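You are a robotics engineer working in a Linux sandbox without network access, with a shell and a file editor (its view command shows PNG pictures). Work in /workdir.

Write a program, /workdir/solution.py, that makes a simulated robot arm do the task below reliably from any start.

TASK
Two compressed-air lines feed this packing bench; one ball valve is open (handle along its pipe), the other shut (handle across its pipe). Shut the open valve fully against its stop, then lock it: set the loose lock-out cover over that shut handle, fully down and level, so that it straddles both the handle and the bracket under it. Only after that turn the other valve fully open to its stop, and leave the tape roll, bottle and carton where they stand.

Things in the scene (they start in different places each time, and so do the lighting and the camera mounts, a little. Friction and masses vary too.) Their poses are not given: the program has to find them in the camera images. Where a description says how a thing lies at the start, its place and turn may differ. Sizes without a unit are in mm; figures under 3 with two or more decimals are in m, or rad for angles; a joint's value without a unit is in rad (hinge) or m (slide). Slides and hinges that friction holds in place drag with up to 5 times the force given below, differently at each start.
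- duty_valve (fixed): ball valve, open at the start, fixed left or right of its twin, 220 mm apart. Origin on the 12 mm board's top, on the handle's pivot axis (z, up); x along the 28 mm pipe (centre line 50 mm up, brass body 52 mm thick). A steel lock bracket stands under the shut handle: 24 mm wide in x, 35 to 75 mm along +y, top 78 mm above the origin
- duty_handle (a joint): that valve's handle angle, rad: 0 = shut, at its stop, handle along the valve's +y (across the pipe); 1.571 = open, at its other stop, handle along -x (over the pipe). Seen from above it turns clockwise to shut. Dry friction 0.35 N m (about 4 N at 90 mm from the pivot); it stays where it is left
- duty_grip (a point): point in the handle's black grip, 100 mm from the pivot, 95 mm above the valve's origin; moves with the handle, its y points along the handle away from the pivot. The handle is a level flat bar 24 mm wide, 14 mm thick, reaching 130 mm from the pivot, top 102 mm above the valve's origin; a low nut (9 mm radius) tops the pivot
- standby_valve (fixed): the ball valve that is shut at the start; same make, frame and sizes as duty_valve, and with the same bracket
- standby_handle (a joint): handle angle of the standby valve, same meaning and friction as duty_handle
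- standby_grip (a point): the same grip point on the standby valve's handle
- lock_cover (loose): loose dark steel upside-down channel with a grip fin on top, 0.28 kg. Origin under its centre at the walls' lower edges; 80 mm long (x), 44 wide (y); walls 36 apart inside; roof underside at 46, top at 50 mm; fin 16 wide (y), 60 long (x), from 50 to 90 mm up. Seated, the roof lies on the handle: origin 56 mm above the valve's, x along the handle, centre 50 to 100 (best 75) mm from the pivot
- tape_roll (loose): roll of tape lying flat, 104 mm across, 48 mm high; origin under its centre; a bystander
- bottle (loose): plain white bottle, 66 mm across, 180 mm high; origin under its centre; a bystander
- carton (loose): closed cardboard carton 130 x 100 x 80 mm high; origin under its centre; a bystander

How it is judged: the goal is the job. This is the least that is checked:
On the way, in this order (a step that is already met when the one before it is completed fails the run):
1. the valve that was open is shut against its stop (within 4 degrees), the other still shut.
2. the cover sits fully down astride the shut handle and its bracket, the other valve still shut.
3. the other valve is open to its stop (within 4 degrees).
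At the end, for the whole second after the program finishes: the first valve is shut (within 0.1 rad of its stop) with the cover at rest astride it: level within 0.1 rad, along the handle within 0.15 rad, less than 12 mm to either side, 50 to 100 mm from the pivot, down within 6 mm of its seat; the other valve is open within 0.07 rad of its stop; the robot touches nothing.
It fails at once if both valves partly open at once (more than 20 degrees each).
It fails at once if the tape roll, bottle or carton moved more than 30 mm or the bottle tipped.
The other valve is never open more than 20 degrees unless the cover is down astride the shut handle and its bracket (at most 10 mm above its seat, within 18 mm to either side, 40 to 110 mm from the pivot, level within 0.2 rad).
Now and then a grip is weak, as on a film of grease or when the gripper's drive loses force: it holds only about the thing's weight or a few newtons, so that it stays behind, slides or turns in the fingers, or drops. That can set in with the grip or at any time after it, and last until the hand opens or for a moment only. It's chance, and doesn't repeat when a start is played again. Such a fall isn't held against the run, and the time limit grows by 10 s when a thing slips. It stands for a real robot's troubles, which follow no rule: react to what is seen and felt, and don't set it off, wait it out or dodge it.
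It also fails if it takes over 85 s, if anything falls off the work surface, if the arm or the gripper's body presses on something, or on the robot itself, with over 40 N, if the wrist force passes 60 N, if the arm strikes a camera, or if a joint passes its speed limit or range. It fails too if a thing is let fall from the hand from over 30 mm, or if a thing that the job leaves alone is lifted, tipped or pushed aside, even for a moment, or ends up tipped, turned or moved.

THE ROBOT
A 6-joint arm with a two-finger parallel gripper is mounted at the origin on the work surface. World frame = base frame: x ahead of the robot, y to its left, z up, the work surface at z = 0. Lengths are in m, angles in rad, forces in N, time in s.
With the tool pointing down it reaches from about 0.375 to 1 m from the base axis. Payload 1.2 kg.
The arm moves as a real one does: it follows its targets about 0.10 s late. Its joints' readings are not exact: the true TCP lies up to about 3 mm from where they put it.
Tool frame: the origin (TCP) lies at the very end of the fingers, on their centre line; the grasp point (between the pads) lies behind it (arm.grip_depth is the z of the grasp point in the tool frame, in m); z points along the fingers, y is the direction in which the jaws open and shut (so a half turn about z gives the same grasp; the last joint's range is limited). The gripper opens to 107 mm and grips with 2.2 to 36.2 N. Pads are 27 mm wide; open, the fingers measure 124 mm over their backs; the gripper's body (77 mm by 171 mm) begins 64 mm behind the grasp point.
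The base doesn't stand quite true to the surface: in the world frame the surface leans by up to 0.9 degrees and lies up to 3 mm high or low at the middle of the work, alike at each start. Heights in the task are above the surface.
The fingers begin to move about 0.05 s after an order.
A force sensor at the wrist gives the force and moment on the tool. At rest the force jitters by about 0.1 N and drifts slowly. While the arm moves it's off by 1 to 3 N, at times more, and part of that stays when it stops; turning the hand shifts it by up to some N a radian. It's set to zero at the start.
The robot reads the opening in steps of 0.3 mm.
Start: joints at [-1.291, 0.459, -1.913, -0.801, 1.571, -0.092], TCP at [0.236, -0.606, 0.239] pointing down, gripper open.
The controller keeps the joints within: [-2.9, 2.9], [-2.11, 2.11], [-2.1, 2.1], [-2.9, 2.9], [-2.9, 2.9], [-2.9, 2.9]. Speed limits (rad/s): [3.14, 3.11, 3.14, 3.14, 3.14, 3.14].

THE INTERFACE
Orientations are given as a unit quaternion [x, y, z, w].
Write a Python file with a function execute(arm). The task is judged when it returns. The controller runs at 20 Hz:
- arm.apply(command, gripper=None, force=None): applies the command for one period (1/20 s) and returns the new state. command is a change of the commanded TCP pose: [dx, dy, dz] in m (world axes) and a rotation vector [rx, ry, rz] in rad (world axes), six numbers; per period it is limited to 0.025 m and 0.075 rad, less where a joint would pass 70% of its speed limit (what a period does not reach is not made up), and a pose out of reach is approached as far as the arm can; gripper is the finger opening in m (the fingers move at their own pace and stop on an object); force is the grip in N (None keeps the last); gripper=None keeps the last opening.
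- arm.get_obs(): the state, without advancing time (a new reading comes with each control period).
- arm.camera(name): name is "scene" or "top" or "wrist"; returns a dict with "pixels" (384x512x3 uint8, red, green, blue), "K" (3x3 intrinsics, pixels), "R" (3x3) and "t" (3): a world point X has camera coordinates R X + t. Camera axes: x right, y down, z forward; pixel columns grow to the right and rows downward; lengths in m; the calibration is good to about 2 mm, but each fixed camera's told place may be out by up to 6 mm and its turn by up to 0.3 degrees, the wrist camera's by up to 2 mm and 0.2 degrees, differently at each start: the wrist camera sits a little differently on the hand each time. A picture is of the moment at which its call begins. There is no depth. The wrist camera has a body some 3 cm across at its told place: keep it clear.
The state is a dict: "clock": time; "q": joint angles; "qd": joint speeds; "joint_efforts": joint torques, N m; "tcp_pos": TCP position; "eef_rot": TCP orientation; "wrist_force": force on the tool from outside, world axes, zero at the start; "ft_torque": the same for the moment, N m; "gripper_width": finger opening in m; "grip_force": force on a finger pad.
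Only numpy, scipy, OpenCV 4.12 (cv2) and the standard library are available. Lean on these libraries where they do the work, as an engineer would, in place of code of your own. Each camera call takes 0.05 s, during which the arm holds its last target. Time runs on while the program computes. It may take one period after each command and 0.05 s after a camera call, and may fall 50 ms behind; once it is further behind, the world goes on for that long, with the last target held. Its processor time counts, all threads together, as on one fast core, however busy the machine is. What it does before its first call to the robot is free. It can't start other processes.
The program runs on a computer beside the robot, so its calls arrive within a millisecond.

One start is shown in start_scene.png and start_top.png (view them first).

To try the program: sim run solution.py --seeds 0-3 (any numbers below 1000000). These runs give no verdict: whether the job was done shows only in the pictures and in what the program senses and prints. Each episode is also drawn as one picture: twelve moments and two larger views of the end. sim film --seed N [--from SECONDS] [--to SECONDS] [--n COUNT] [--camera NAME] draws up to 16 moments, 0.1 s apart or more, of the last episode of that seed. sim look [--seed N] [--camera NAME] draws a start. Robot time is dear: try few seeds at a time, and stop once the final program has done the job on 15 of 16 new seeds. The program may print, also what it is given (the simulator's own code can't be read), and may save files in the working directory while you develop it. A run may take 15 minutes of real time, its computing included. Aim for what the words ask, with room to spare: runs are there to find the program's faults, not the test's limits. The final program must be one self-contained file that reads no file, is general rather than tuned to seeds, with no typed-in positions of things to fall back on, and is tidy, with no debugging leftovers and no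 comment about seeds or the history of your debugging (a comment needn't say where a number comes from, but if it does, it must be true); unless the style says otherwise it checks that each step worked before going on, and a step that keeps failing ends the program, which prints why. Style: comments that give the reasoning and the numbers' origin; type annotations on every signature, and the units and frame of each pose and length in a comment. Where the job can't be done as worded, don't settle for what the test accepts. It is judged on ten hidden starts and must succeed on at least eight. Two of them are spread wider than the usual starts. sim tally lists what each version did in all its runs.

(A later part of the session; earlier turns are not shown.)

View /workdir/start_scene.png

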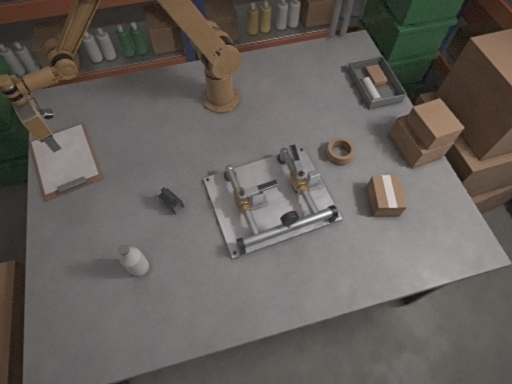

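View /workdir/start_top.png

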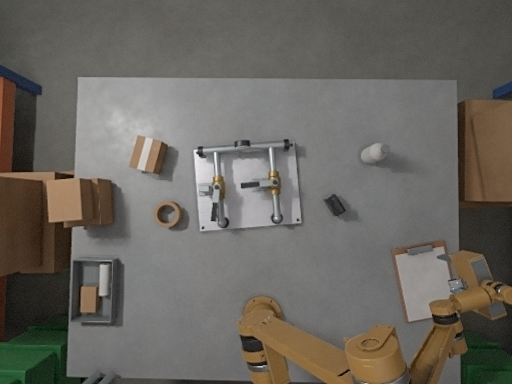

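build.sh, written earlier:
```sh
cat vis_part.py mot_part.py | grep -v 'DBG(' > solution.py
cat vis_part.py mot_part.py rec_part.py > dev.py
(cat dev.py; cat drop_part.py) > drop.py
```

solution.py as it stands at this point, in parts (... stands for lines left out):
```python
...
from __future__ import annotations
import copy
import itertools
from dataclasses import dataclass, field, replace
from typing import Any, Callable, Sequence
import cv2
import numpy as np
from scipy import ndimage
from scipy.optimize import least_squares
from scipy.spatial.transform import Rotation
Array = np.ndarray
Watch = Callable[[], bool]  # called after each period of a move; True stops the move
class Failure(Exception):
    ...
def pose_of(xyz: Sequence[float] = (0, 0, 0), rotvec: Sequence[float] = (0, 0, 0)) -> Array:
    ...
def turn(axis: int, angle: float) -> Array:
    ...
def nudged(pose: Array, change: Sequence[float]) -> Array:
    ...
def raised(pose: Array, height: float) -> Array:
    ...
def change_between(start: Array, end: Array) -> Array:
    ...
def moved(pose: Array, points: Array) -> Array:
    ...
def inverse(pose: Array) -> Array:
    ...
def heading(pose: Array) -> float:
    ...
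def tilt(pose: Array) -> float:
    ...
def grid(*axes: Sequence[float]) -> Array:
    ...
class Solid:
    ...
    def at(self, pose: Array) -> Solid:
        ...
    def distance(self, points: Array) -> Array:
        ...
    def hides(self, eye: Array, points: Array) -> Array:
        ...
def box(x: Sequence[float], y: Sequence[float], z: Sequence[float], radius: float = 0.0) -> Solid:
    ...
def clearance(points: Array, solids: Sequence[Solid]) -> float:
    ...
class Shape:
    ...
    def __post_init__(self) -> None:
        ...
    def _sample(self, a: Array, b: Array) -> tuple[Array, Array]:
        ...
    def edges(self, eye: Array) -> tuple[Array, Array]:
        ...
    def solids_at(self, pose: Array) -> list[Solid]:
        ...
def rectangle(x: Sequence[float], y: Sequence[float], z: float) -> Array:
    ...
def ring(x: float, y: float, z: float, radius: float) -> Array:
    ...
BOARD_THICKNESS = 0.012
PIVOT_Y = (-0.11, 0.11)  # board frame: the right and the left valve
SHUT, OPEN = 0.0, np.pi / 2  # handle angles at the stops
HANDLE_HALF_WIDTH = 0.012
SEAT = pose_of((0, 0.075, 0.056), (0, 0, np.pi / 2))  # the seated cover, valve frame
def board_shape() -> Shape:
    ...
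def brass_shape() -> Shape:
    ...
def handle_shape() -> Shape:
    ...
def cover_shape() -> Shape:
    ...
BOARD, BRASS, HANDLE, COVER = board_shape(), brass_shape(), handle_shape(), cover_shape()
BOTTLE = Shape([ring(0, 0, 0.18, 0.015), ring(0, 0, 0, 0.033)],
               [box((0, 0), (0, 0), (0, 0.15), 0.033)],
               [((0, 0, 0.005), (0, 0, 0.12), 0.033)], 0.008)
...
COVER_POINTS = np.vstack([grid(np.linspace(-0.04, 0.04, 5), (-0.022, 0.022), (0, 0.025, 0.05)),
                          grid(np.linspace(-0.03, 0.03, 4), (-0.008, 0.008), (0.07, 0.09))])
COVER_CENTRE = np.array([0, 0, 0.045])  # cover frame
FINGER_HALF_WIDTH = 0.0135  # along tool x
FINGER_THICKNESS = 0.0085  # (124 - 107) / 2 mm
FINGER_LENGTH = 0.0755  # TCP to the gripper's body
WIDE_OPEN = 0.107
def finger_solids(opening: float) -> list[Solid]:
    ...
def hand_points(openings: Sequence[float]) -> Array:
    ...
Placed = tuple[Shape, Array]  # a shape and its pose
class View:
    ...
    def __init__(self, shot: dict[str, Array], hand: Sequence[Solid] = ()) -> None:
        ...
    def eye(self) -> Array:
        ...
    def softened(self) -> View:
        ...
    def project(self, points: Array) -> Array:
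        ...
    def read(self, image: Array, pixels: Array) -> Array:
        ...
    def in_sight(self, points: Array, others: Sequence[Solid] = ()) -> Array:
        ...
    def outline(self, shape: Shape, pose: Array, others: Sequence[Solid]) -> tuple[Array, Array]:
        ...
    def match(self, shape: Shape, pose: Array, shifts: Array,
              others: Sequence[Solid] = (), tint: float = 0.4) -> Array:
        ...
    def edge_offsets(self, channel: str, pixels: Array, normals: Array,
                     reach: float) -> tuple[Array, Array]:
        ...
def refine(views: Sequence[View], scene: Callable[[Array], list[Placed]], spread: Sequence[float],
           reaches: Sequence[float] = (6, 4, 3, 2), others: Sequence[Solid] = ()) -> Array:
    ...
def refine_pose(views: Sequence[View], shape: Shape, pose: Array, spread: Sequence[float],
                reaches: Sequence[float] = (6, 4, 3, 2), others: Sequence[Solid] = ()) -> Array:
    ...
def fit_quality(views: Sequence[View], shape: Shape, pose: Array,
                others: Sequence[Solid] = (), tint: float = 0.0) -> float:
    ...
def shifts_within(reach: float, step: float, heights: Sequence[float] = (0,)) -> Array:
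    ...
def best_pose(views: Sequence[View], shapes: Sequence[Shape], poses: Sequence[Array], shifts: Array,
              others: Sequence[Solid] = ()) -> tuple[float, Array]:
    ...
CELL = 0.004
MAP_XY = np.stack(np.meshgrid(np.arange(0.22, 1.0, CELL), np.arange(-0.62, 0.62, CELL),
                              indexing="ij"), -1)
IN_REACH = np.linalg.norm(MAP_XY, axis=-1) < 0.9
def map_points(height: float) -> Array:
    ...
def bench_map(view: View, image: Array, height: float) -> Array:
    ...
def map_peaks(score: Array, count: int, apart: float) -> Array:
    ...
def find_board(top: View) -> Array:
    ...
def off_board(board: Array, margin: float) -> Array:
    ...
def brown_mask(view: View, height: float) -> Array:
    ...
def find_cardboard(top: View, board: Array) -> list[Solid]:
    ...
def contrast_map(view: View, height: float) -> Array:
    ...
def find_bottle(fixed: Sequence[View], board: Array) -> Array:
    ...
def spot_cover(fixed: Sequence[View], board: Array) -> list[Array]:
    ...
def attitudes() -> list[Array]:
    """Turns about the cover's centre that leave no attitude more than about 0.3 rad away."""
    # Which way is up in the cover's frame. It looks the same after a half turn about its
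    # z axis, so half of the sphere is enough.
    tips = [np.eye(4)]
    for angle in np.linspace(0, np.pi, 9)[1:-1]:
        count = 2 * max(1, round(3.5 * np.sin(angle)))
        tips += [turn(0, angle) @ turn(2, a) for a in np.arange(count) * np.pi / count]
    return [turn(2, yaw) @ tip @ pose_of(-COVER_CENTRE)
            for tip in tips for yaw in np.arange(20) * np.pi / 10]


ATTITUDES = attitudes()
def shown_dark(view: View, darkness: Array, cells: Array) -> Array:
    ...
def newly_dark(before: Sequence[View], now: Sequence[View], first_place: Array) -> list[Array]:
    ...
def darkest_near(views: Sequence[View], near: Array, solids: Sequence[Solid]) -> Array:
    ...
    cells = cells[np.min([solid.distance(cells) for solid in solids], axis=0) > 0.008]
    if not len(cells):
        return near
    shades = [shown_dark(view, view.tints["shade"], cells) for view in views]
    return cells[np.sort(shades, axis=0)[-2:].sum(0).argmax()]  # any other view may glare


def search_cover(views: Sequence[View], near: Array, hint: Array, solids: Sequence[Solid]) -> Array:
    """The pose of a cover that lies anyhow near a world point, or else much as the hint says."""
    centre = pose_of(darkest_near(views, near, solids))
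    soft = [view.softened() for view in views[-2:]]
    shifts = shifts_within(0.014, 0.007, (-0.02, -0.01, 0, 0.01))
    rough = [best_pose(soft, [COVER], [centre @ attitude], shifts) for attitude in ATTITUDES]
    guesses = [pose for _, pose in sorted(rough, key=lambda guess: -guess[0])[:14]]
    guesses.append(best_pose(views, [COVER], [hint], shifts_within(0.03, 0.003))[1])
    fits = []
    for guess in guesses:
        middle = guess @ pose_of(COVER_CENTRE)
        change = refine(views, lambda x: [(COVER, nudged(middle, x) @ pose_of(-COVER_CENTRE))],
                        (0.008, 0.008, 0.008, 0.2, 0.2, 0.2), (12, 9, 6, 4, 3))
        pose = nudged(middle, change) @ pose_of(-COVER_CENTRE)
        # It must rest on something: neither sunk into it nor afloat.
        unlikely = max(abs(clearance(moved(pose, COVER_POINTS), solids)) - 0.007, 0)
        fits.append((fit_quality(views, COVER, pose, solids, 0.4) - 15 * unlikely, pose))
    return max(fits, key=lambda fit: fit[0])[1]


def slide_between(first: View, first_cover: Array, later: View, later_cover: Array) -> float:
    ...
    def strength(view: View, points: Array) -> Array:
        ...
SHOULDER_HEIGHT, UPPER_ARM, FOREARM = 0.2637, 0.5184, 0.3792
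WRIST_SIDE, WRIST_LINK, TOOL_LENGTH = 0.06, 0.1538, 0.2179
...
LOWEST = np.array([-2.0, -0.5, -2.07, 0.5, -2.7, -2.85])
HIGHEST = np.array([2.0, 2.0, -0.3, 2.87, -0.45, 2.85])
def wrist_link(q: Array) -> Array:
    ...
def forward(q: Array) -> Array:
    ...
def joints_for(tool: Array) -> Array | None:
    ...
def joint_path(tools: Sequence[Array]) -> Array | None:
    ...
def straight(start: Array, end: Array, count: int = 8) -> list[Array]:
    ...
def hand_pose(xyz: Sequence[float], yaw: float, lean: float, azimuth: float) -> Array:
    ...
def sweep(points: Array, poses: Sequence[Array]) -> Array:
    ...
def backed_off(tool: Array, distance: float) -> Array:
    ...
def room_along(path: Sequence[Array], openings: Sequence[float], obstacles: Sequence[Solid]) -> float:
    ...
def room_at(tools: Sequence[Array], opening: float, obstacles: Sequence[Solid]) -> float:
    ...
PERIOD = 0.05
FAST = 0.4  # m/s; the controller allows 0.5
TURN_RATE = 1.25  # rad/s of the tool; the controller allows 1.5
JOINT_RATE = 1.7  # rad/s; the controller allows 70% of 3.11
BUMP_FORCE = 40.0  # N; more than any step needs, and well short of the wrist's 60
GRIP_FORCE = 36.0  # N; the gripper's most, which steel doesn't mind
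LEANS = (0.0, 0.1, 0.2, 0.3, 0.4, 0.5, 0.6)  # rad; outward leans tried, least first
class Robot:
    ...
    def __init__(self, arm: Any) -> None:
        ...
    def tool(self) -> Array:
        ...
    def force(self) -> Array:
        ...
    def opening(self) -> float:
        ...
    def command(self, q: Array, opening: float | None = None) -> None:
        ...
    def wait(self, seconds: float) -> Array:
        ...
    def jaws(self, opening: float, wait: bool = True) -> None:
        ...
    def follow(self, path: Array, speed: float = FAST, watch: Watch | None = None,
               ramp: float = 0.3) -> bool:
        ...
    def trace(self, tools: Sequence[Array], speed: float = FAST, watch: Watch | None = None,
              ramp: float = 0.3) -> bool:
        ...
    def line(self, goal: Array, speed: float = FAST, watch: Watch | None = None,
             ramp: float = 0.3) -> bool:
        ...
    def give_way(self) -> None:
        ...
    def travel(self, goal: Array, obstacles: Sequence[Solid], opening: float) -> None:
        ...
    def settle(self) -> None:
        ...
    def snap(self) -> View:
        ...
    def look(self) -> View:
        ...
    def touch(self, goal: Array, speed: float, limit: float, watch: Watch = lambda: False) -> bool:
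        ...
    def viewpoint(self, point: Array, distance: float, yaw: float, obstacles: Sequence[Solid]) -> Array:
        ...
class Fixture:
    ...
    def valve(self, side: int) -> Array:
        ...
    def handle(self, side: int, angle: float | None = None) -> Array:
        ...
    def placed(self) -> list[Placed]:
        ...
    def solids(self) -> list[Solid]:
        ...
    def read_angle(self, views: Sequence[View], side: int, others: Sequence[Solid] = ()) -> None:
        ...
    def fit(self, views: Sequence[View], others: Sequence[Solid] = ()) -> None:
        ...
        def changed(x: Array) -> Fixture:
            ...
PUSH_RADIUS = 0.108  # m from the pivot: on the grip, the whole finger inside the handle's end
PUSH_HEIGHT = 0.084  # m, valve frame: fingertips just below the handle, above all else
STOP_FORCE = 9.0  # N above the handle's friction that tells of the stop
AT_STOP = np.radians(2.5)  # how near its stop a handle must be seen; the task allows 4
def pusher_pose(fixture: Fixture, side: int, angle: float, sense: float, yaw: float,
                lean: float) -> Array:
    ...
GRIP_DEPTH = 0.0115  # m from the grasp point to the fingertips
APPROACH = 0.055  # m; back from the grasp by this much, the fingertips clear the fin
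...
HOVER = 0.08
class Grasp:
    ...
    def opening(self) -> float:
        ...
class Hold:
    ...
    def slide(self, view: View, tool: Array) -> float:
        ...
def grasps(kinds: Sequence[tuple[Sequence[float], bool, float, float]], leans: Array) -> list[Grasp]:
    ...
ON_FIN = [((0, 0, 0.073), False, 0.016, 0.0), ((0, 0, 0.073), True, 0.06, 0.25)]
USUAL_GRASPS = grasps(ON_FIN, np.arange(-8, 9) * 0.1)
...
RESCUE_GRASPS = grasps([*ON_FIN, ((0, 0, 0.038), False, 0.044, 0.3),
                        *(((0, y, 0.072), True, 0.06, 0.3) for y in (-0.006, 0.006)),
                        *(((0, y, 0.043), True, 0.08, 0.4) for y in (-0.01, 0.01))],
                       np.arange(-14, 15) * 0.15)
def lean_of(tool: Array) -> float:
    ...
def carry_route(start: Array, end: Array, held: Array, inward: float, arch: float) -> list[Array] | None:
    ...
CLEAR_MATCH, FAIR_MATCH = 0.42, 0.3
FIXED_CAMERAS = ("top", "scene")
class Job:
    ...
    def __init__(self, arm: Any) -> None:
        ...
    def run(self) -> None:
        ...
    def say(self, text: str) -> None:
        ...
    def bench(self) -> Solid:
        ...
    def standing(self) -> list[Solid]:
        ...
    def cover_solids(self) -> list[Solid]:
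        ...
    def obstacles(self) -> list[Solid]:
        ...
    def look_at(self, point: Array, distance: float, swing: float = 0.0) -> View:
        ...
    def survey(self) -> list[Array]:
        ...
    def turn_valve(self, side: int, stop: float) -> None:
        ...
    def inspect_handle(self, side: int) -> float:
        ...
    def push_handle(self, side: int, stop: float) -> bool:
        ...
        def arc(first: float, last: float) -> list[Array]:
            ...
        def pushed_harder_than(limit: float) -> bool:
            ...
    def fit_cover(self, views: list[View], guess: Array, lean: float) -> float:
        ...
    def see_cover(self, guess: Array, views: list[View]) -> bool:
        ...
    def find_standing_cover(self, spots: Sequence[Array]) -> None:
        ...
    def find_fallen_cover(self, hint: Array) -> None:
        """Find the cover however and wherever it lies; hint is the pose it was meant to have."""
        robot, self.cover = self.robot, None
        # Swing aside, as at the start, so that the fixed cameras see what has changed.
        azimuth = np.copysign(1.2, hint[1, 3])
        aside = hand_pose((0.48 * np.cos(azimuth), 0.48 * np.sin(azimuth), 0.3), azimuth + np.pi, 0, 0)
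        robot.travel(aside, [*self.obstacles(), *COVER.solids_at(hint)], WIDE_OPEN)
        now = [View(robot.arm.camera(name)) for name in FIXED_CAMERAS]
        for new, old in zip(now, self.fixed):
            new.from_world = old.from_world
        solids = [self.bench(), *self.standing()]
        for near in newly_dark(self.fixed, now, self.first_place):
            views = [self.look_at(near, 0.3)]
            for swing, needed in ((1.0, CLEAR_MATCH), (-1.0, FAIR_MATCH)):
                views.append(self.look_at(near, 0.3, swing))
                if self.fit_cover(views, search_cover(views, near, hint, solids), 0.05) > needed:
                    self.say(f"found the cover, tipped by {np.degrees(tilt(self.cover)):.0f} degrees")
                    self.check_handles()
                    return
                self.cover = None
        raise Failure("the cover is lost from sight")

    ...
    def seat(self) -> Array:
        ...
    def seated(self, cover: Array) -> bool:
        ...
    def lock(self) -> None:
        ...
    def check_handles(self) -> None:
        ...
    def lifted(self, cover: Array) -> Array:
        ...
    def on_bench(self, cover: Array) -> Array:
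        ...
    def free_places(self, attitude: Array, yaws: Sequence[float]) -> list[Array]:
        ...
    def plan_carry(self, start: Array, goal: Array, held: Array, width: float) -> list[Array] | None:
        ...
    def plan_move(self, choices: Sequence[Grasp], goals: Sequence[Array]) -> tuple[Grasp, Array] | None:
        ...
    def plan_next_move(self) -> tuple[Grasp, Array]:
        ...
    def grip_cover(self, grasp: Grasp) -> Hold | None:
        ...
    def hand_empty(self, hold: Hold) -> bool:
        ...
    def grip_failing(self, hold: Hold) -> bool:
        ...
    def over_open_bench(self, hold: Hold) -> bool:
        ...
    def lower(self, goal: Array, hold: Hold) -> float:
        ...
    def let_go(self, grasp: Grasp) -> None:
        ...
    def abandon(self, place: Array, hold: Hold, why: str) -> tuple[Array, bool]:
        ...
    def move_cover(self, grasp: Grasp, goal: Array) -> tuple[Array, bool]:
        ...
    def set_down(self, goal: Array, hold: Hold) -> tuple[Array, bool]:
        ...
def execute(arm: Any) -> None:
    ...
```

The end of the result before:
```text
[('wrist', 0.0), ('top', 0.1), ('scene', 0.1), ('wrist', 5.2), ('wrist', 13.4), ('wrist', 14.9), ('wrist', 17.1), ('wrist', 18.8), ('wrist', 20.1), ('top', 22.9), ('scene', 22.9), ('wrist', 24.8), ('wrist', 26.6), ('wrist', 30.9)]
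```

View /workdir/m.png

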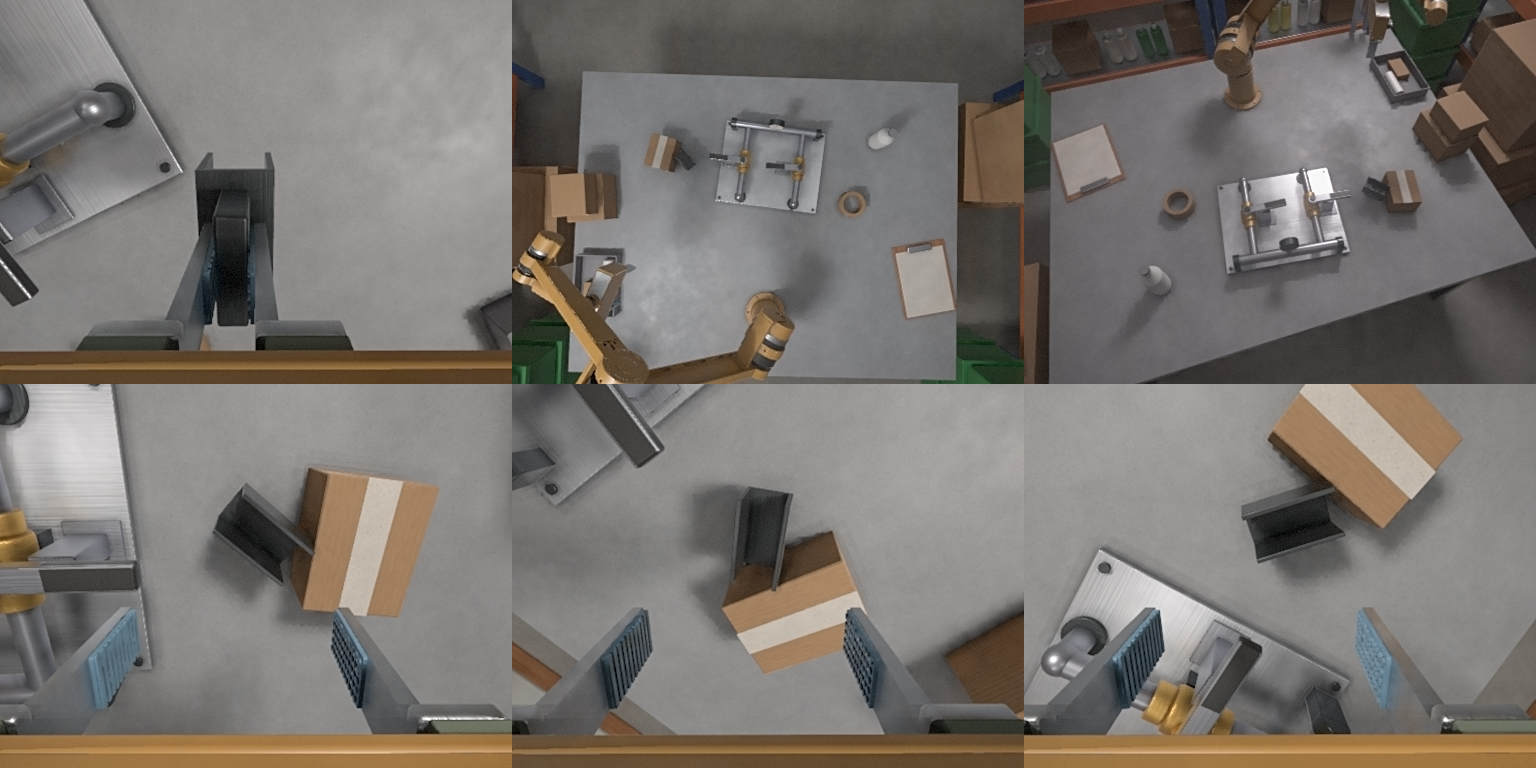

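```bash
cd /workdir; python3 - <<'E'
s=open('vis_part.py').read()
def rep(a,b):
    global s
    assert s.count(a)==1,(a,s.count(a))
    s=s.replace(a,b)
rep("tips = [np.eye(4)]","tips = [np.eye(4), turn(0, np.pi)]")
rep('''def search_cover(views: Sequence[View], near: Array, hint: Array, solids: Sequence[Solid]) -> Array:
    """The pose of a cover that lies anyhow near a world point, or else much as the hint says."""''','''def search_cover(views: Sequence[View], near: Array, hint: Array, solids: Sequence[Solid],
                 rough_solids: Sequence[Solid]) -> Array:
    """The pose of a cover that lies anyhow near a world point, or else much as the hint says.

    It may rest on solids, whose sizes are true, or on rough_solids, which are oversize.
    """''')
rep('''        unlikely = max(abs(clearance(moved(pose, COVER_POINTS), solids)) - 0.007, 0)
''','''        points = moved(pose, COVER_POINTS)
        unlikely = max(-clearance(points, solids), clearance(points, [*solids, *rough_solids]), 0.007)
''')
open('vis_part.py','w').write(s)
s=open('mot_part.py').read()
rep('''        solids = [self.bench(), *self.standing()]
        for near''','''        solids = [self.bench(), *self.fixture.solids()]
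        for near''')
rep('''                if self.fit_cover(views, search_cover(views, near, hint, solids), 0.05) > needed:''','''                found = search_cover(views, near, hint, solids, self.bystanders)
                if self.fit_cover(views, found, 0.05) > needed:''')
open('mot_part.py','w').write(s)
E
sh build.sh; python3 -m pyflakes solution.py; awk 'length>105{print FILENAME": "FNR": "length}' solution.py; wc -l solution.py; sed -n '/^# -* kinematics/,$p' solution.py | head -420
```

```bash
cd /workdir; sed -n '/^# -* job/,/def grip_cover/p' solution.py
```

```text
solution.py: 406: 109
solution.py: 417: 112
1513 solution.py
# ---------------------------------------------------------------------------- kinematics

# Link lengths (m), fitted to logged joint angles and TCP positions (residual 0.02 mm).
SHOULDER_HEIGHT, UPPER_ARM, FOREARM = 0.2637, 0.5184, 0.3792
WRIST_SIDE, WRIST_LINK, TOOL_LENGTH = 0.06, 0.1538, 0.2179
# The joint ranges used: inside the controller's, the elbow never quite straight and
# joint 5 well away from its singularity at 0.
LOWEST = np.array([-2.0, -0.5, -2.07, 0.5, -2.7, -2.85])
HIGHEST = np.array([2.0, 2.0, -0.3, 2.87, -0.45, 2.85])


def wrist_link(q: Array) -> Array:
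    """Pose of the link after joint 4: y along that joint, z towards the hand."""
    return (pose_of((0, 0, SHOULDER_HEIGHT), (0, 0, q[0])) @ turn(1, q[1])
            @ pose_of((0, 0, UPPER_ARM), (0, -q[2], 0)) @ pose_of((0, 0, FOREARM), (0, q[3], 0)))


def forward(q: Array) -> Array:
    """The tool's pose for the joint angles (rad)."""
    return (wrist_link(q) @ pose_of((0, WRIST_SIDE, WRIST_LINK), (0, 0, q[4] - np.pi / 2))
            @ turn(1, np.pi / 2) @ pose_of((0, 0, TOOL_LENGTH), (0, 0, q[5] + np.pi)))


def joints_for(tool: Array) -> Array | None:
    """Joint angles for a tool pose with the wrist folded inwards; None if out of range.

    With the wrist as it starts (joint 5 positive), the elbow's limit keeps a vertical tool
    at least 0.61 m from the base axis, beyond the open handle and the cover. Folded inwards
    it serves 0.31 to about 0.7 m, and further when the tool leans outwards.
    """
    centre = tool[:3, 3] - TOOL_LENGTH * tool[:3, 2]
    q1 = np.arctan2(centre[1], centre[0]) - np.arcsin(WRIST_SIDE / np.hypot(*centre[:2]))
    plane = turn(2, -q1)[:3, :3]  # world to the arm's vertical plane
    centre, axes = plane @ centre, plane @ tool[:3, :3]
    q5 = -np.arccos(np.clip(-axes[1, 2], -1, 1))
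    pitch = np.arctan2(axes[2, 2], -axes[0, 2]) % (2 * np.pi)  # wrist link, from straight up
    out = centre[0] - WRIST_LINK * np.sin(pitch)
    up = centre[2] - WRIST_LINK * np.cos(pitch) - SHOULDER_HEIGHT
    bend = (out ** 2 + up ** 2 - UPPER_ARM ** 2 - FOREARM ** 2) / (2 * UPPER_ARM * FOREARM)
    if abs(bend) > 1:
        return None
    q3 = -np.arccos(bend)
    q2 = np.arctan2(out, up) + np.arctan2(FOREARM * np.sin(q3), UPPER_ARM + FOREARM * bend)
    link = np.array([np.sin(pitch), 0, np.cos(pitch)])  # the tool's x axis when q6 is 0
    q6 = np.arctan2(-link @ axes[:, 1], link @ axes[:, 0])
    q = np.array([q1, q2, q3, pitch - q2 + q3, q5, q6])
    return q if np.all((LOWEST <= q) & (q <= HIGHEST)) else None


def joint_path(tools: Sequence[Array]) -> Array | None:
    """Joint angles along a row of close tool poses; None if it can't be followed."""
    path = []
    for tool in tools:
        q = joints_for(tool)
        if q is None or (path and np.abs(q - path[-1]).max() > 1.5):  # joint 6 wrapped round
            return None
        path.append(q)
    return np.array(path)


def straight(start: Array, end: Array, count: int = 8) -> list[Array]:
    """Poses along the straight line between two poses."""
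    change = change_between(start, end)
    return [nudged(start, share * change) for share in np.linspace(0, 1, count)]


def hand_pose(xyz: Sequence[float], yaw: float, lean: float, azimuth: float) -> Array:
    """Tool at xyz (m, world) pointing down, its x axis at yaw, then leant towards azimuth."""
    axis = np.array([np.sin(azimuth), -np.cos(azimuth), 0])
    return pose_of(xyz, axis * lean) @ turn(2, yaw) @ turn(0, np.pi)


def sweep(points: Array, poses: Sequence[Array]) -> Array:
    """Where the points are (world) at each of the poses, in one list."""
    return np.vstack([moved(pose, points) for pose in poses])


def backed_off(tool: Array, distance: float) -> Array:
    """The tool pose drawn back along the fingers by a distance (m)."""
    return tool @ pose_of((0, 0, -distance))


def room_along(path: Sequence[Array], openings: Sequence[float], obstacles: Sequence[Solid]) -> float:
    """Least distance (m) of hand and wrist from obstacles, over joint angles and openings (m)."""
    # The wrist's housings, judged from pictures: balls of 55 mm radius along the axis of
    # joint 4 and along the link to the hand (frame of that link).
    balls = np.array([(0, y, 0) for y in (-0.05, 0, WRIST_SIDE)]
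                     + [(0, WRIST_SIDE, z) for z in (WRIST_LINK / 2, WRIST_LINK)])
    return min(clearance(sweep(hand_points(openings), [forward(q) for q in path]), obstacles),
               clearance(sweep(balls, [wrist_link(q) for q in path]), obstacles) - 0.055)


def room_at(tools: Sequence[Array], opening: float, obstacles: Sequence[Solid]) -> float:
    """As room_along, for a row of close tool poses; -1 if the arm can't follow them."""
    path = joint_path(tools)
    return -1.0 if path is None else room_along(path, [opening], obstacles)


# --------------------------------------------------------------------------------- robot

PERIOD = 0.05
FAST = 0.4  # m/s; the controller allows 0.5
TURN_RATE = 1.25  # rad/s of the tool; the controller allows 1.5
JOINT_RATE = 1.7  # rad/s; the controller allows 70% of 3.11
BUMP_FORCE = 40.0  # N; more than any step needs, and well short of the wrist's 60
GRIP_FORCE = 36.0  # N; the gripper's most, which steel doesn't mind
LEANS = (0.0, 0.1, 0.2, 0.3, 0.4, 0.5, 0.6)  # rad; outward leans tried, least first


class Robot:
    """Smooth, force-guarded moves on top of the arm's pose increments."""

    def __init__(self, arm: Any) -> None:
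        self.arm = arm
        self.state = arm.get_obs()
        self.q = np.array(self.state["q"])  # commanded joint angles
        self.target = forward(self.q)  # commanded tool pose
        # The wrist camera's pose in the tool frame.
        self.mount = inverse(self.tool) @ inverse(View(arm.camera("wrist")).from_world)

    @property
    def tool(self) -> Array:
        """The measured tool pose."""
        return forward(self.state["q"])

    @property
    def force(self) -> Array:
        """The force on the tool (N, world axes), with the sensor's wandering offset."""
        return np.array(self.state["wrist_force"])

    @property
    def opening(self) -> float:
        """The measured gap between the pads (m)."""
        return float(self.state["gripper_width"])

    def command(self, q: Array, opening: float | None = None) -> None:
        """Aim at the joint angles for one period."""
        target = forward(q)
        self.state = self.arm.apply(change_between(self.target, target), opening, GRIP_FORCE)
        self.q, self.target = q, target

    def wait(self, seconds: float) -> Array:
        """Hold still; returns the mean force meanwhile (N, world axes)."""
        forces = []
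        for _ in range(round(seconds / PERIOD)):
            self.command(self.q)
            forces.append(self.force)
        return np.mean(forces, 0)

    def jaws(self, opening: float, wait: bool = True) -> None:
        """Order an opening (m), and if asked, wait until the fingers have stopped."""
        self.command(self.q, opening)
        seen = [self.opening]
        while wait and len(seen) < 50 and (len(seen) < 4 or np.ptp(seen[-3:]) > 0.0004):
            self.command(self.q)
            seen.append(self.opening)

    def follow(self, path: Array, speed: float = FAST, watch: Watch | None = None,
               ramp: float = 0.3) -> bool:
        """Run along joint angles at a TCP speed (m/s); True if the watch stopped it."""
        tools = [forward(q) for q in path]
        steps = np.array([change_between(a, b) for a, b in zip(tools, tools[1:])])
        needs = np.max([np.linalg.norm(steps[:, :3], axis=1) / speed,
                        np.linalg.norm(steps[:, 3:], axis=1) / TURN_RATE,
                        np.abs(np.diff(path, axis=0)).max(1) / JOINT_RATE], axis=0)
        times = np.r_[0, np.cumsum(needs + 1e-9)]
        # A steady pace averaged over the ramp time starts and ends gently.
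        cruise, blend = int(np.ceil(times[-1] / PERIOD)), max(1, round(ramp / PERIOD))
        pace = np.convolve(np.full(cruise, times[-1] / cruise), np.full(blend, 1 / blend))
        limit = max(BUMP_FORCE, np.linalg.norm(self.force) + 5)  # it may always back out
        for progress in np.cumsum(pace):
            self.command(np.array([np.interp(progress, times, joint) for joint in path.T]))
            if watch and watch():
                return True
            if np.linalg.norm(self.force) > limit:
                self.give_way()
                raise Failure("the hand ran into something")
        return False

    def trace(self, tools: Sequence[Array], speed: float = FAST, watch: Watch | None = None,
              ramp: float = 0.3) -> bool:
        """Run through tool poses, starting from the commanded one."""
        path = joint_path(tools)
        if path is None:
            raise Failure(f"the way to {np.round(tools[-1][:3, 3], 3)} m is out of reach")
        return self.follow(np.vstack([self.q, path]), speed, watch, ramp)

    def line(self, goal: Array, speed: float = FAST, watch: Watch | None = None,
             ramp: float = 0.3) -> bool:
        """Move in a straight line to a tool pose."""
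        return self.trace(straight(self.target, goal)[1:], speed, watch, ramp)

    def give_way(self) -> None:
        """Take the target back to where the arm is, which ends a push."""
        self.follow(np.array([self.q, self.state["q"]]), ramp=PERIOD)

    def travel(self, goal: Array, obstacles: Sequence[Solid], opening: float) -> None:
        """Move through the air to a tool pose, arching the way until it is clear."""
        end = joints_for(goal)
        if end is None:
            raise Failure(f"{np.round(goal[:3, 3], 3)} m is out of reach")
        openings = np.linspace(self.opening, opening, 4)  # the jaws move on the way
        at_ends = room_along([self.q, end], openings, obstacles)
        phase = np.linspace(0, np.pi, 40)  # a half ellipse, which rises steeply at its ends
        best_room, best_path = -np.inf, None
        for arch in np.arange(0, 0.5, 0.04):  # rad of the shoulder, which lifts the whole arm
            path = self.q + np.outer((1 - np.cos(phase)) / 2, end - self.q)
            path[:, 1] -= arch * np.sin(phase)
            room = room_along(path, openings, obstacles)
            if room > best_room + 0.001:
                best_room, best_path = room, path
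            if room > min(0.02, at_ends - 0.002):
                break
        if best_room < min(0.006, at_ends - 0.004):
            raise Failure(f"there is no clear way to {np.round(goal[:3, 3], 3)} m")
        self.jaws(opening, wait=False)
        self.follow(best_path)

    def settle(self) -> None:
        """Come to rest in the air, and take up whatever the controller has dropped.

        It does not make up for a period that it cut short, which happens as the wrist folds.
        """
        self.wait(0.25)
        for _ in range(6):
            if np.linalg.norm(self.target[:3, 3] - self.tool[:3, 3]) < 0.0008:
                return
            self.wait(PERIOD)
        self.q, self.target = np.array(self.state["q"]), self.tool

    def snap(self) -> View:
        """A wrist picture, for when the arm is at rest already."""
        return View(self.arm.camera("wrist"), [s.at(self.tool) for s in finger_solids(self.opening)])

    def look(self) -> View:
        """A wrist picture, taken once the arm has come to rest."""
        self.settle()
        return self.snap()

    def touch(self, goal: Array, speed: float, limit: float, watch: Watch = lambda: False) -> bool:
        """Move down to a tool pose; True if a force over limit (N), or the watch, stopped it."""
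        zero = self.force[2]
        stopped = self.line(goal, speed, lambda: self.force[2] - zero > limit or watch(), 0.15)
        if stopped:
            self.give_way()
        return stopped

    def viewpoint(self, point: Array, distance: float, yaw: float, obstacles: Sequence[Solid]) -> Array:
        """A tool pose that shows a world point clear of the fingers, from a distance (m)."""
        azimuth = np.arctan2(point[1], point[0])
        for extra, lean in itertools.product((0, 0.04, 0.08, 0.12), LEANS):
            # 0.15 rad above the optical axis is the middle of the unobstructed rows.
            spot = moved(self.mount, np.array([0, -0.15, 1]) * (distance + extra))
            tool = hand_pose(point, yaw, lean, azimuth) @ pose_of(-spot)
            if room_at([tool], WIDE_OPEN, obstacles) > 0.025:
                return tool
        raise Failure(f"there is nowhere to look at {np.round(point, 3)} m from")


# -------------------------------------------------------------------------------- valves

@dataclass
class Fixture:
    """The board's pose and the angles (rad) of its right and left handle."""
    board: Array
    angles: Array

    def valve(self, side: int) -> Array:
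        """A valve's pose (side 0 is the right one, 1 the left)."""
        return self.board @ pose_of((0, PIVOT_Y[side], 0))

    def handle(self, side: int, angle: float | None = None) -> Array:
        """A handle's pose, at its present angle or the one given."""
        return self.valve(side) @ turn(2, self.angles[side] if angle is None else angle)

    def placed(self) -> list[Placed]:
        """Its shapes with their poses."""
        return [(BOARD, self.board), (BRASS, self.board),
                (HANDLE, self.handle(0)), (HANDLE, self.handle(1))]

    def solids(self) -> list[Solid]:
        """The room it takes (world)."""
        return [solid for shape, pose in self.placed() for solid in shape.solids_at(pose)]

    def read_angle(self, views: Sequence[View], side: int, others: Sequence[Solid] = ()) -> None:
        """Find a handle anywhere in its travel."""
        angles = np.arange(SHUT - 0.06, OPEN + 0.06, 0.02)
        scores = [fit_quality(views, HANDLE, self.handle(side, a), others, 0.4) for a in angles]
        if max(scores) < 0.25:
            raise Failure("a valve handle is not to be seen")
        self.angles[side] = angles[np.argmax(scores)]

    def fit(self, views: Sequence[View], others: Sequence[Solid] = ()) -> None:
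        """Fit the board's pose and both angles to wrist pictures."""
        def changed(x: Array) -> Fixture:
            return Fixture(nudged(self.board, x[:6]), self.angles + x[6:])

        spread = (0.004, 0.004, 0.004, 0.008, 0.008, 0.02, 0.03, 0.03)
        best = changed(refine(views, lambda x: changed(x).placed(), spread, (4, 3, 2), others))
        self.board, self.angles = best.board, best.angles


PUSH_RADIUS = 0.108  # m from the pivot: on the grip, the whole finger inside the handle's end
PUSH_HEIGHT = 0.084  # m, valve frame: fingertips just below the handle, above all else
STOP_FORCE = 9.0  # N above the handle's friction that tells of the stop
AT_STOP = np.radians(2.5)  # how near its stop a handle must be seen; the task allows 4


def pusher_pose(fixture: Fixture, side: int, angle: float, sense: float, yaw: float,
                lean: float) -> Array:
    """Tool pose at which the closed fingers touch a handle at an angle, to turn it onwards.

    sense is +1 to open and -1 to shut; yaw is that of the tool's x axis from the board's.
    """
    handle = fixture.handle(side, angle)
    onwards = -sense * handle[:3, 0]
    pivot = fixture.valve(side)[:3, 3]
    tool = hand_pose((0, 0, 0), heading(fixture.board) + yaw, lean, np.arctan2(pivot[1], pivot[0]))
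    # The part of the fingers that is level with the handle, 4 to 18 mm behind their tips.
    tips = grid((-FINGER_HALF_WIDTH, FINGER_HALF_WIDTH), (-FINGER_THICKNESS, FINGER_THICKNESS),
                (-0.004, -0.018))
    standoff = HANDLE_HALF_WIDTH + (moved(tool, tips) @ onwards).max()
    tool[:3, 3] = moved(handle, np.array([sense * standoff, PUSH_RADIUS, PUSH_HEIGHT]))
    return tool


# --------------------------------------------------------------------------------- cover

GRIP_DEPTH = 0.0115  # m from the grasp point to the fingertips
APPROACH = 0.055  # m; back from the grasp by this much, the fingertips clear the fin
# Carrying height (m) above the seat. The walls pass 27 mm over the nuts, which is as far as
# the cover can slide down between the pads without falling.
HOVER = 0.08


@dataclass
class Grasp:
    """A way to hold the cover."""
    tool: Array  # tool pose, cover frame
    width: float  # m of cover between the pads
    cost: float  # in rad of lean that would be as unwelcome

    @property
    def opening(self) -> float:
        """The opening (m) to come and go with."""
        return min(self.width + 0.024, WIDE_OPEN)


@dataclass
class Hold:
    """The cover as it was gripped."""
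    grasp: Grasp
    cover: Array  # its measured pose, tool frame
    view: View  # the wrist picture of that moment
    tool: Array  # and the tool's pose in the world then

    def slide(self, view: View, tool: Array) -> float:
        """How far (m) it has slid down since, by a view taken at a tool pose."""
        return slide_between(self.view, self.tool @ self.cover, view, tool @ self.cover)


def grasps(kinds: Sequence[tuple[Sequence[float], bool, float, float]], leans: Array) -> list[Grasp]:
    """Grasps from (grasp point in the cover frame, jaws lengthwise?, width, cost) and leans (rad).

    The tool leans about the jaws' axis only, so that the pads stay flat on the faces.
    """
    return [Grasp(pose_of(point, (0, 0, (lengthwise / 2 + half) * np.pi)) @ turn(0, np.pi)
                  @ turn(1, lean) @ pose_of((0, 0, GRIP_DEPTH)), width, cost)
            for point, lengthwise, width, cost in kinds for half in (0, 1) for lean in leans]


# The fin is held with the fingertips 11 mm off the roof; best across, because closing the
# jaws then squares it.
ON_FIN = [((0, 0, 0.073), False, 0.016, 0.0), ((0, 0, 0.073), True, 0.06, 0.25)]
USUAL_GRASPS = grasps(ON_FIN, np.arange(-8, 9) * 0.1)
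# A fallen cover may only offer the upper side of its fin, or the channel.
RESCUE_GRASPS = grasps([*ON_FIN, ((0, 0, 0.038), False, 0.044, 0.3),
                        *(((0, y, 0.072), True, 0.06, 0.3) for y in (-0.006, 0.006)),
                        *(((0, y, 0.043), True, 0.08, 0.4) for y in (-0.01, 0.01))],
                       np.arange(-14, 15) * 0.15)


def lean_of(tool: Array) -> float:
    """Angle (rad) of the fingers from straight down."""
    return np.pi - tilt(tool)


def carry_route(start: Array, end: Array, held: Array, inward: float, arch: float) -> list[Array] | None:
    """Cover poses on an arc round the base, bowed inwards and upwards by up to so much (m).

    held is the cover's pose in the tool frame. The cover turns whichever way round keeps
    joint 6 in its range. None if an end is out of reach.
    """
    ends = [joints_for(pose @ inverse(held)) for pose in (start, end)]
    if ends[0] is None or ends[1] is None:
        return None
    joints = ends[1] - ends[0]
    if abs(tilt(start) - tilt(end)) > 0.4:  # righting it: there is no attitude to keep
        return [raised(forward(ends[0] + share * joints) @ held, 2 * arch * np.sin(np.pi * share))
                for share in np.linspace(0, 1, 20)]
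    spin = joints[0] - joints[5]  # about world z; exact for a vertical tool, so put it right
    spin += change_between(turn(2, spin) @ start, end)[5]
    rest = change_between(turn(2, spin) @ start, end)[3:]
    first, last = (np.array([np.hypot(x, y), np.arctan2(y, x), z])
                   for x, y, z in (moved(start, COVER_CENTRE), moved(end, COVER_CENTRE)))
    route = []
    for share in np.linspace(0, 1, 20):
        bow = np.sin(np.pi * share) * np.array([-inward, 0, arch])
        radius, azimuth, z = first + share * (last - first) + bow
        pose = pose_of(rotvec=share * rest) @ turn(2, share * spin) @ start
        pose[:3, 3] = radius * np.cos(azimuth), radius * np.sin(azimuth), z
        route.append(pose @ pose_of(-COVER_CENTRE))
    return route


# ----------------------------------------------------------------------------------- job

# Edge matches: true poses gave 0.45 to 0.6 in clear pictures and about 0.35 under glare.
CLEAR_MATCH, FAIR_MATCH = 0.42, 0.3
FIXED_CAMERAS = ("top", "scene")
```

```text
# ----------------------------------------------------------------------------------- job

# Edge matches: true poses gave 0.45 to 0.6 in clear pictures and about 0.35 under glare.
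CLEAR_MATCH, FAIR_MATCH = 0.42, 0.3
FIXED_CAMERAS = ("top", "scene")


class Job:
    """The three steps, and what is known of the bench."""

    def __init__(self, arm: Any) -> None:
        self.robot = Robot(arm)
        # The arm starts out of the way, so these two pictures show the whole bench.
        self.fixed = [View(arm.camera(name)) for name in FIXED_CAMERAS]
        self.fixture = Fixture(find_board(self.fixed[0]), np.array([SHUT, SHUT]))
        # Until the bottle is found, it may be anywhere.
        self.bystanders = [box((-1.5, 1.5), (-1.5, 1.5), (0, 0.18))]
        self.cover: Array | None = None  # the cover's pose, when it is known and not held
        self.cover_views: list[View] = []  # the wrist pictures which that pose rests on
        self.first_place = np.zeros(3)  # where the cover's centre was at the start (world)
        self.duty = 0  # side of the valve that is open at the start

    def run(self) -> None:
        """Do the whole job; each step raises Failure rather than end undone."""
        spots = self.survey()
        self.turn_valve(self.duty, SHUT)
        self.find_standing_cover(spots)
        self.lock()
        self.turn_valve(1 - self.duty, OPEN)

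    def say(self, text: str) -> None:
        """Print a line of progress."""
        print(f"{self.robot.state['clock']:5.1f} s  {text}")

    def bench(self) -> Solid:
        """The work surface, which leans as the board on it does."""
        return box((-2, 2), (-2, 2), (-0.2, -BOARD_THICKNESS)).at(self.fixture.board)

    def standing(self) -> list[Solid]:
        """What stands on the bench, bar the cover."""
        return [*self.bystanders, *self.fixture.solids()]

    def cover_solids(self) -> list[Solid]:
        """The room that the cover takes, if its pose is known."""
        return [] if self.cover is None else COVER.solids_at(self.cover)

    def obstacles(self) -> list[Solid]:
        """All that the hand must keep clear of."""
        return [self.bench(), *self.standing(), *self.cover_solids()]

    def look_at(self, point: Array, distance: float, swing: float = 0.0) -> View:
        """Go and take a wrist picture of a world point from a distance (m).

        The hand is square to the board with the camera on the robot's side, which is the
        middle of joint 6's range, or swung from there by an angle (rad).
        """
        obstacles = self.obstacles()
        yaw = heading(self.fixture.board) + np.pi + swing
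        self.robot.travel(self.robot.viewpoint(point, distance, yaw, obstacles), obstacles, WIDE_OPEN)
        return self.robot.look()

    def survey(self) -> list[Array]:
        """Measure the fixture and find the bystanders; returns likely poses of the cover."""
        fixture = self.fixture
        view = self.look_at(moved(fixture.board, np.array([-0.03, 0.02, 0.1])), 0.28)
        if self.robot.state["q"][4] > 0:
            raise Failure("the wrist did not fold inwards")
        turned = [fixture.board @ turn(2, a) for a in np.arange(-0.05, 0.051, 0.0125)]
        score, fixture.board = best_pose([view], (BOARD, BRASS), turned,
                                         shifts_within(0.02, 0.0025, (-0.005, 0, 0.005)))
        for side in (0, 1):
            fixture.read_angle([view], side)
        fixture.fit([view])
        if fit_quality([view], BOARD, fixture.board) < FAIR_MATCH:
            raise Failure("the wrist camera does not find the valves where they were seen")
        if fixture.angles.max() < np.pi / 4 or fixture.angles.min() > np.radians(20):
            raise Failure(f"expected one valve open and one shut, saw {fixture.angles} rad")
        self.duty = int(np.argmax(fixture.angles))
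        self.say(f"the {('right', 'left')[self.duty]} valve is the open one")
        # The fixed cameras are told less exactly: shift each until it agrees on the board.
        for fixed in self.fixed:
            seen = best_pose([fixed], (BOARD, BRASS), [fixture.board], shifts_within(0.02, 0.002))[1]
            fixed.from_world = fixed.from_world @ seen @ inverse(fixture.board)
        self.bystanders = [*BOTTLE.solids_at(find_bottle(self.fixed, fixture.board)),
                           *find_cardboard(self.fixed[0], fixture.board)]
        spots = spot_cover(self.fixed, fixture.board)
        self.cover = spots[0]
        return spots

    # Turning a valve

    def turn_valve(self, side: int, stop: float) -> None:
        """Turn a valve to a stop, which must be both felt and seen."""
        for _ in range(3):
            felt = self.push_handle(side, stop)
            error = abs(self.inspect_handle(side) - stop)
            if felt and error < AT_STOP:
                self.say(f"{'open' if stop == OPEN else 'shut'}: felt the stop, and the handle is "
                         f"seen within {np.degrees(error):.1f} degrees of it")
                return
            self.say("the handle is not at its stop yet")
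        raise Failure("a handle will not come to rest against its stop")

    def inspect_handle(self, side: int) -> float:
        """Look closely at a handle and fit the fixture again; returns its angle (rad)."""
        fixture = self.fixture
        view = self.look_at(moved(fixture.handle(side), np.array([0, 0.06, 0.1])), 0.21)
        fixture.read_angle([view], side, self.cover_solids())
        fixture.fit([view], self.cover_solids())
        return float(fixture.angles[side])

    def push_handle(self, side: int, stop: float) -> bool:
        """Push a handle round with the closed fingers; True if its stop was felt.

        The fingers slide freely on the bar, so a small error in the pivot's place builds
        up no force, as it would if they clamped it.
        """
        robot, fixture = self.robot, self.fixture
        sense = 1.0 if stop == OPEN else -1.0
        # Handle angles at which the fingers come down, slow down and give up: 12 mm short
        # of the handle, 7 mm short of the stop and 13 mm past it.
        start = fixture.angles[side] - sense * 0.11
        slow, beyond = stop - sense * 0.065, stop + sense * 0.12
        others = [*self.bystanders, *BOARD.solids_at(fixture.board),
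                  *HANDLE.solids_at(fixture.handle(1 - side)), *self.cover_solids()]

        def arc(first: float, last: float) -> list[Array]:
            """Tool poses that push the handle from one angle (rad) to another."""
            return [pusher_pose(fixture, side, a, sense, yaw, lean)
                    for a in np.linspace(first, last, 20)]

        for lean, yaw in itertools.product(LEANS, (np.pi, np.pi / 2, -np.pi / 2)):
            whole = arc(start, beyond)
            whole = [backed_off(whole[0], 0.045), *whole, backed_off(whole[-1], 0.045)]
            if room_at(whole, 0.0, others) > 0.005:
                break
        else:
            raise Failure("there is no room to turn a handle")
        robot.travel(whole[0], self.obstacles(), 0.0)
        robot.jaws(0.0)
        if robot.touch(whole[1], 0.05, 8):
            robot.line(whole[0])  # came down on something: the caller looks again
            return False
        zero = robot.wait(0.15)
        pivot = fixture.valve(side)[:3, 3]
        pushes: list[float] = []  # N against the turn

        def pushed_harder_than(limit: float) -> bool:
            """Record the force against the turn, and compare it with a limit (N)."""
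            onwards = sense * np.cross((0, 0, 1), robot.target[:3, 3] - pivot)
            pushes.append((zero - robot.force) @ onwards / np.linalg.norm(onwards))
            return pushes[-1] > limit

        # Friction is at most 5 x 0.35 N m, which is 16 N here.
        jammed = robot.trace(arc(start, slow), 0.07, lambda: pushed_harder_than(25))
        friction = float(np.median(pushes[-15:]))
        felt = not jammed and robot.trace(arc(slow, beyond), 0.008,
                                          lambda: pushed_harder_than(friction + STOP_FORCE), PERIOD)
        # Draw back from the handle before rising, so as not to drag on it.
        backwards = -sense * np.cross((0, 0, 1), robot.target[:3, 3] - pivot)
        clear = pose_of(0.009 * backwards / np.linalg.norm(backwards)) @ robot.target
        robot.line(clear, 0.05, ramp=0.15)
        robot.line(backed_off(clear, 0.045), ramp=0.2)
        fixture.angles[side] = stop
        return felt

    # Finding the cover

    def fit_cover(self, views: list[View], guess: Array, lean: float) -> float:
        """Fit the cover, which may lean by so much (rad) from the guess; returns the edge match."""
        hiding = self.fixture.solids()
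        spread = (0.005, 0.005, 0.005, lean, lean, 0.05)
        self.cover, self.cover_views = refine_pose(views, COVER, guess, spread, others=hiding), views
        return fit_quality(views, COVER, self.cover, hiding)

    def see_cover(self, guess: Array, views: list[View]) -> bool:
        """Add wrist pictures, and fit the cover near a pose, tipped alike; True if it is there."""
        middle = pose_of(moved(guess, COVER_CENTRE))
        poses = [middle @ turn(2, a) @ inverse(middle) @ guess for a in np.arange(-0.4, 0.41, 0.05)]
        # A guess from the fixed cameras is rougher, but stands as level as the bench.
        shifts, lean = shifts_within(0.016 if views else 0.028, 0.002), 0.02 if views else 0.004
        # Glare on the steel depends on the direction of view, so a poor match earns another.
        for swing, needed in ((0.0, CLEAR_MATCH), (1.2, FAIR_MATCH)):
            views = [*views, self.look_at(middle[:3, 3], 0.24, swing)]
            rough = best_pose(views, [COVER], poses, shifts, self.fixture.solids())[1]
            if self.fit_cover(views, rough, lean) > needed:
                return True
        return False

    def find_standing_cover(self, spots: Sequence[Array]) -> None:
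        """Find the cover at one of the poses that the fixed cameras suggest."""
        if not any(self.see_cover(spot, []) for spot in spots[:3]):
            raise Failure("the lock-out cover is not to be seen on the bench")
        self.first_place = moved(self.cover, COVER_CENTRE)

    def find_fallen_cover(self, hint: Array) -> None:
        """Find the cover however and wherever it lies; hint is the pose it was meant to have."""
        robot, self.cover = self.robot, None
        # Swing aside, as at the start, so that the fixed cameras see what has changed.
        azimuth = np.copysign(1.2, hint[1, 3])
        aside = hand_pose((0.48 * np.cos(azimuth), 0.48 * np.sin(azimuth), 0.3), azimuth + np.pi, 0, 0)
        robot.travel(aside, [*self.obstacles(), *COVER.solids_at(hint)], WIDE_OPEN)
        now = [View(robot.arm.camera(name)) for name in FIXED_CAMERAS]
        for new, old in zip(now, self.fixed):
            new.from_world = old.from_world
        solids = [self.bench(), *self.fixture.solids()]
        for near in newly_dark(self.fixed, now, self.first_place):
            views = [self.look_at(near, 0.3)]
            for swing, needed in ((1.0, CLEAR_MATCH), (-1.0, FAIR_MATCH)):
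                views.append(self.look_at(near, 0.3, swing))
                found = search_cover(views, near, hint, solids, self.bystanders)
                if self.fit_cover(views, found, 0.05) > needed:
                    self.say(f"found the cover, tipped by {np.degrees(tilt(self.cover)):.0f} degrees")
                    self.check_handles()
                    return
                self.cover = None
        raise Failure("the cover is lost from sight")

    # Moving the cover

    def seat(self) -> Array:
        """The pose that the cover is to have."""
        return self.fixture.valve(self.duty) @ SEAT

    def seated(self, cover: Array) -> bool:
        """Whether a cover at this pose is down on the shut handle, inside the task's limits."""
        off = inverse(self.seat()) @ cover
        along, across, up = np.abs(off[:3, 3])
        return bool(along < 0.018 and across < 0.008 and up < 0.006 and tilt(off) < 0.08
                    and abs(off[1, 0]) < 0.12)

    def lock(self) -> None:
        """Get the cover on to its seat, picking it up again as often as need be."""
        for _ in range(6):
            grasp, goal = self.plan_next_move()
            left_at, sure = self.move_cover(grasp, goal)
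            self.cover = left_at
            if not (sure and self.see_cover(left_at, [self.robot.look()])):
                self.find_fallen_cover(left_at)
            if self.seated(self.cover):
                self.say("locked: the cover is seen down astride the handle")
                return
        raise Failure("the cover keeps failing to reach its seat")

    def check_handles(self) -> None:
        """If the cover has fallen near a handle, see whether it knocked it."""
        for side in (self.duty, 1 - self.duty):
            below = moved(self.fixture.handle(side), np.array([0, 0.08, 0]))
            if self.seated(self.cover) or np.linalg.norm((self.cover[:3, 3] - below)[:2]) > 0.15:
                continue
            if self.inspect_handle(side) > AT_STOP and side == self.duty:
                self.turn_valve(side, SHUT)

    def lifted(self, cover: Array) -> Array:
        """A cover pose raised or lowered until its centre is at the carrying height."""
        centres = [moved(pose, COVER_CENTRE)[2] for pose in (self.seat(), cover)]
        return raised(cover, centres[0] + HOVER - centres[1])

    def on_bench(self, cover: Array) -> Array:
        """A cover pose raised or lowered until the cover just touches the bench."""
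        return raised(cover, -clearance(moved(cover, COVER_POINTS), [self.bench()]))

    def free_places(self, attitude: Array, yaws: Sequence[float]) -> list[Array]:
        """Poses on the open bench near the cover: an attitude turned by yaws (rad) from radial."""
        cells = map_points(0.03)[::8, ::8].reshape(-1, 3)
        room = np.min([solid.distance(cells) for solid in self.standing()], axis=0)
        radius = np.hypot(cells[:, 0], cells[:, 1])
        cells = cells[(room > 0.1) & (radius > 0.4) & (radius < 0.6) & (np.abs(cells[:, 1]) < 0.45)]
        places = []
        while len(cells) and len(places) < 3:  # the nearest three that lie well apart
            places.append(cells[np.argmin(np.linalg.norm(cells - self.cover[:3, 3], axis=1))])
            cells = cells[np.linalg.norm(cells - places[-1], axis=1) > 0.1]
        centred = pose_of(-moved(attitude, COVER_CENTRE)) @ attitude
        return [self.on_bench(pose_of(place, (0, 0, np.arctan2(place[1], place[0]) + yaw)) @ centred)
                for place in places for yaw in yaws]

    def plan_carry(self, start: Array, goal: Array, held: Array, width: float) -> list[Array] | None:
        """Clear cover poses from start to above the goal; held is its pose in the tool frame."""
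        standing = self.standing()
        for arch, inward in itertools.product((0, 0.04), (0, 0.05, 0.1, 0.15)):
            route = carry_route(start, self.lifted(goal), held, inward, arch)
            if (route and room_at([pose @ inverse(held) for pose in route], width, standing) > 0.01
                    and clearance(sweep(COVER_POINTS, route), standing) > 0.008):
                return route
        return None

    def plan_move(self, choices: Sequence[Grasp], goals: Sequence[Array]) -> tuple[Grasp, Array] | None:
        """The least awkward grasp and goal pose with room and reach all the way, if any."""
        standing, top = self.standing(), self.lifted(self.cover)
        if clearance(sweep(COVER_POINTS, straight(self.cover, top, 16)[3:]), standing) < -0.003:
            return None  # it lies under something
        options = []
        for grasp in choices:
            pick = self.cover @ grasp.tool
            if lean_of(pick) > 1.2 or room_at([pick], grasp.opening, [self.bench()]) < 0.003:
                continue
            tools = [backed_off(pick, APPROACH), backed_off(pick, APPROACH / 2), pick, top @ grasp.tool]
            room = room_at(tools, grasp.opening, standing)
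            if room < 0.003:
                continue
            q6 = joints_for(pick)[5]
            cost = grasp.cost + lean_of(pick) / 2 + 30 * max(0.02 - room, 0) + 0.05 * abs(q6)
            for goal in goals:
                q = joints_for(goal @ grasp.tool) if lean_of(goal @ grasp.tool) < 1.55 else None
                if q is not None:
                    options.append((cost + lean_of(goal @ grasp.tool) / 2 + 0.05 * abs(q[5] - q6),
                                    grasp, goal))
        for _, grasp, goal in sorted(options, key=lambda option: option[0])[:150]:
            place = goal @ grasp.tool
            # 10 mm of reach to spare on top, for the cover's true pose in the hand.
            tools = [raised(self.lifted(goal) @ grasp.tool, 0.01), place, backed_off(place, APPROACH)]
            if (room_at(tools, grasp.opening, standing) > 0.008
                    and room_at([place], grasp.opening, [self.bench()]) > 0.003
                    and self.plan_carry(top, goal, inverse(grasp.tool), grasp.width)):
                return grasp, goal
        return None

    def plan_next_move(self) -> tuple[Grasp, Array]:
        """A grasp and goal: the seat, or else upright on the bench, or else just out in the open."""
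        fin_ahead = turn(2, -np.arctan2(self.cover[1, 2], self.cover[0, 2])) @ self.cover
        # A cover on its side can be righted at any radius if its fin points some 1.8 rad to
        # the left of radial, and at most radii if to the right (mapped with this planner).
        plan = (self.plan_move(USUAL_GRASPS, [self.seat(), self.seat() @ turn(2, np.pi)])
                or self.plan_move(RESCUE_GRASPS, self.free_places(np.eye(4), np.arange(12) * np.pi / 6))
                or self.plan_move(RESCUE_GRASPS, self.free_places(fin_ahead, [1.8]))
                or self.plan_move(RESCUE_GRASPS, self.free_places(fin_ahead, [-1.9])))
        if plan is None:
            raise Failure("the cover lies where the hand can't take it")
        return plan

    def grip_cover(self, grasp: Grasp) -> Hold | None:
```

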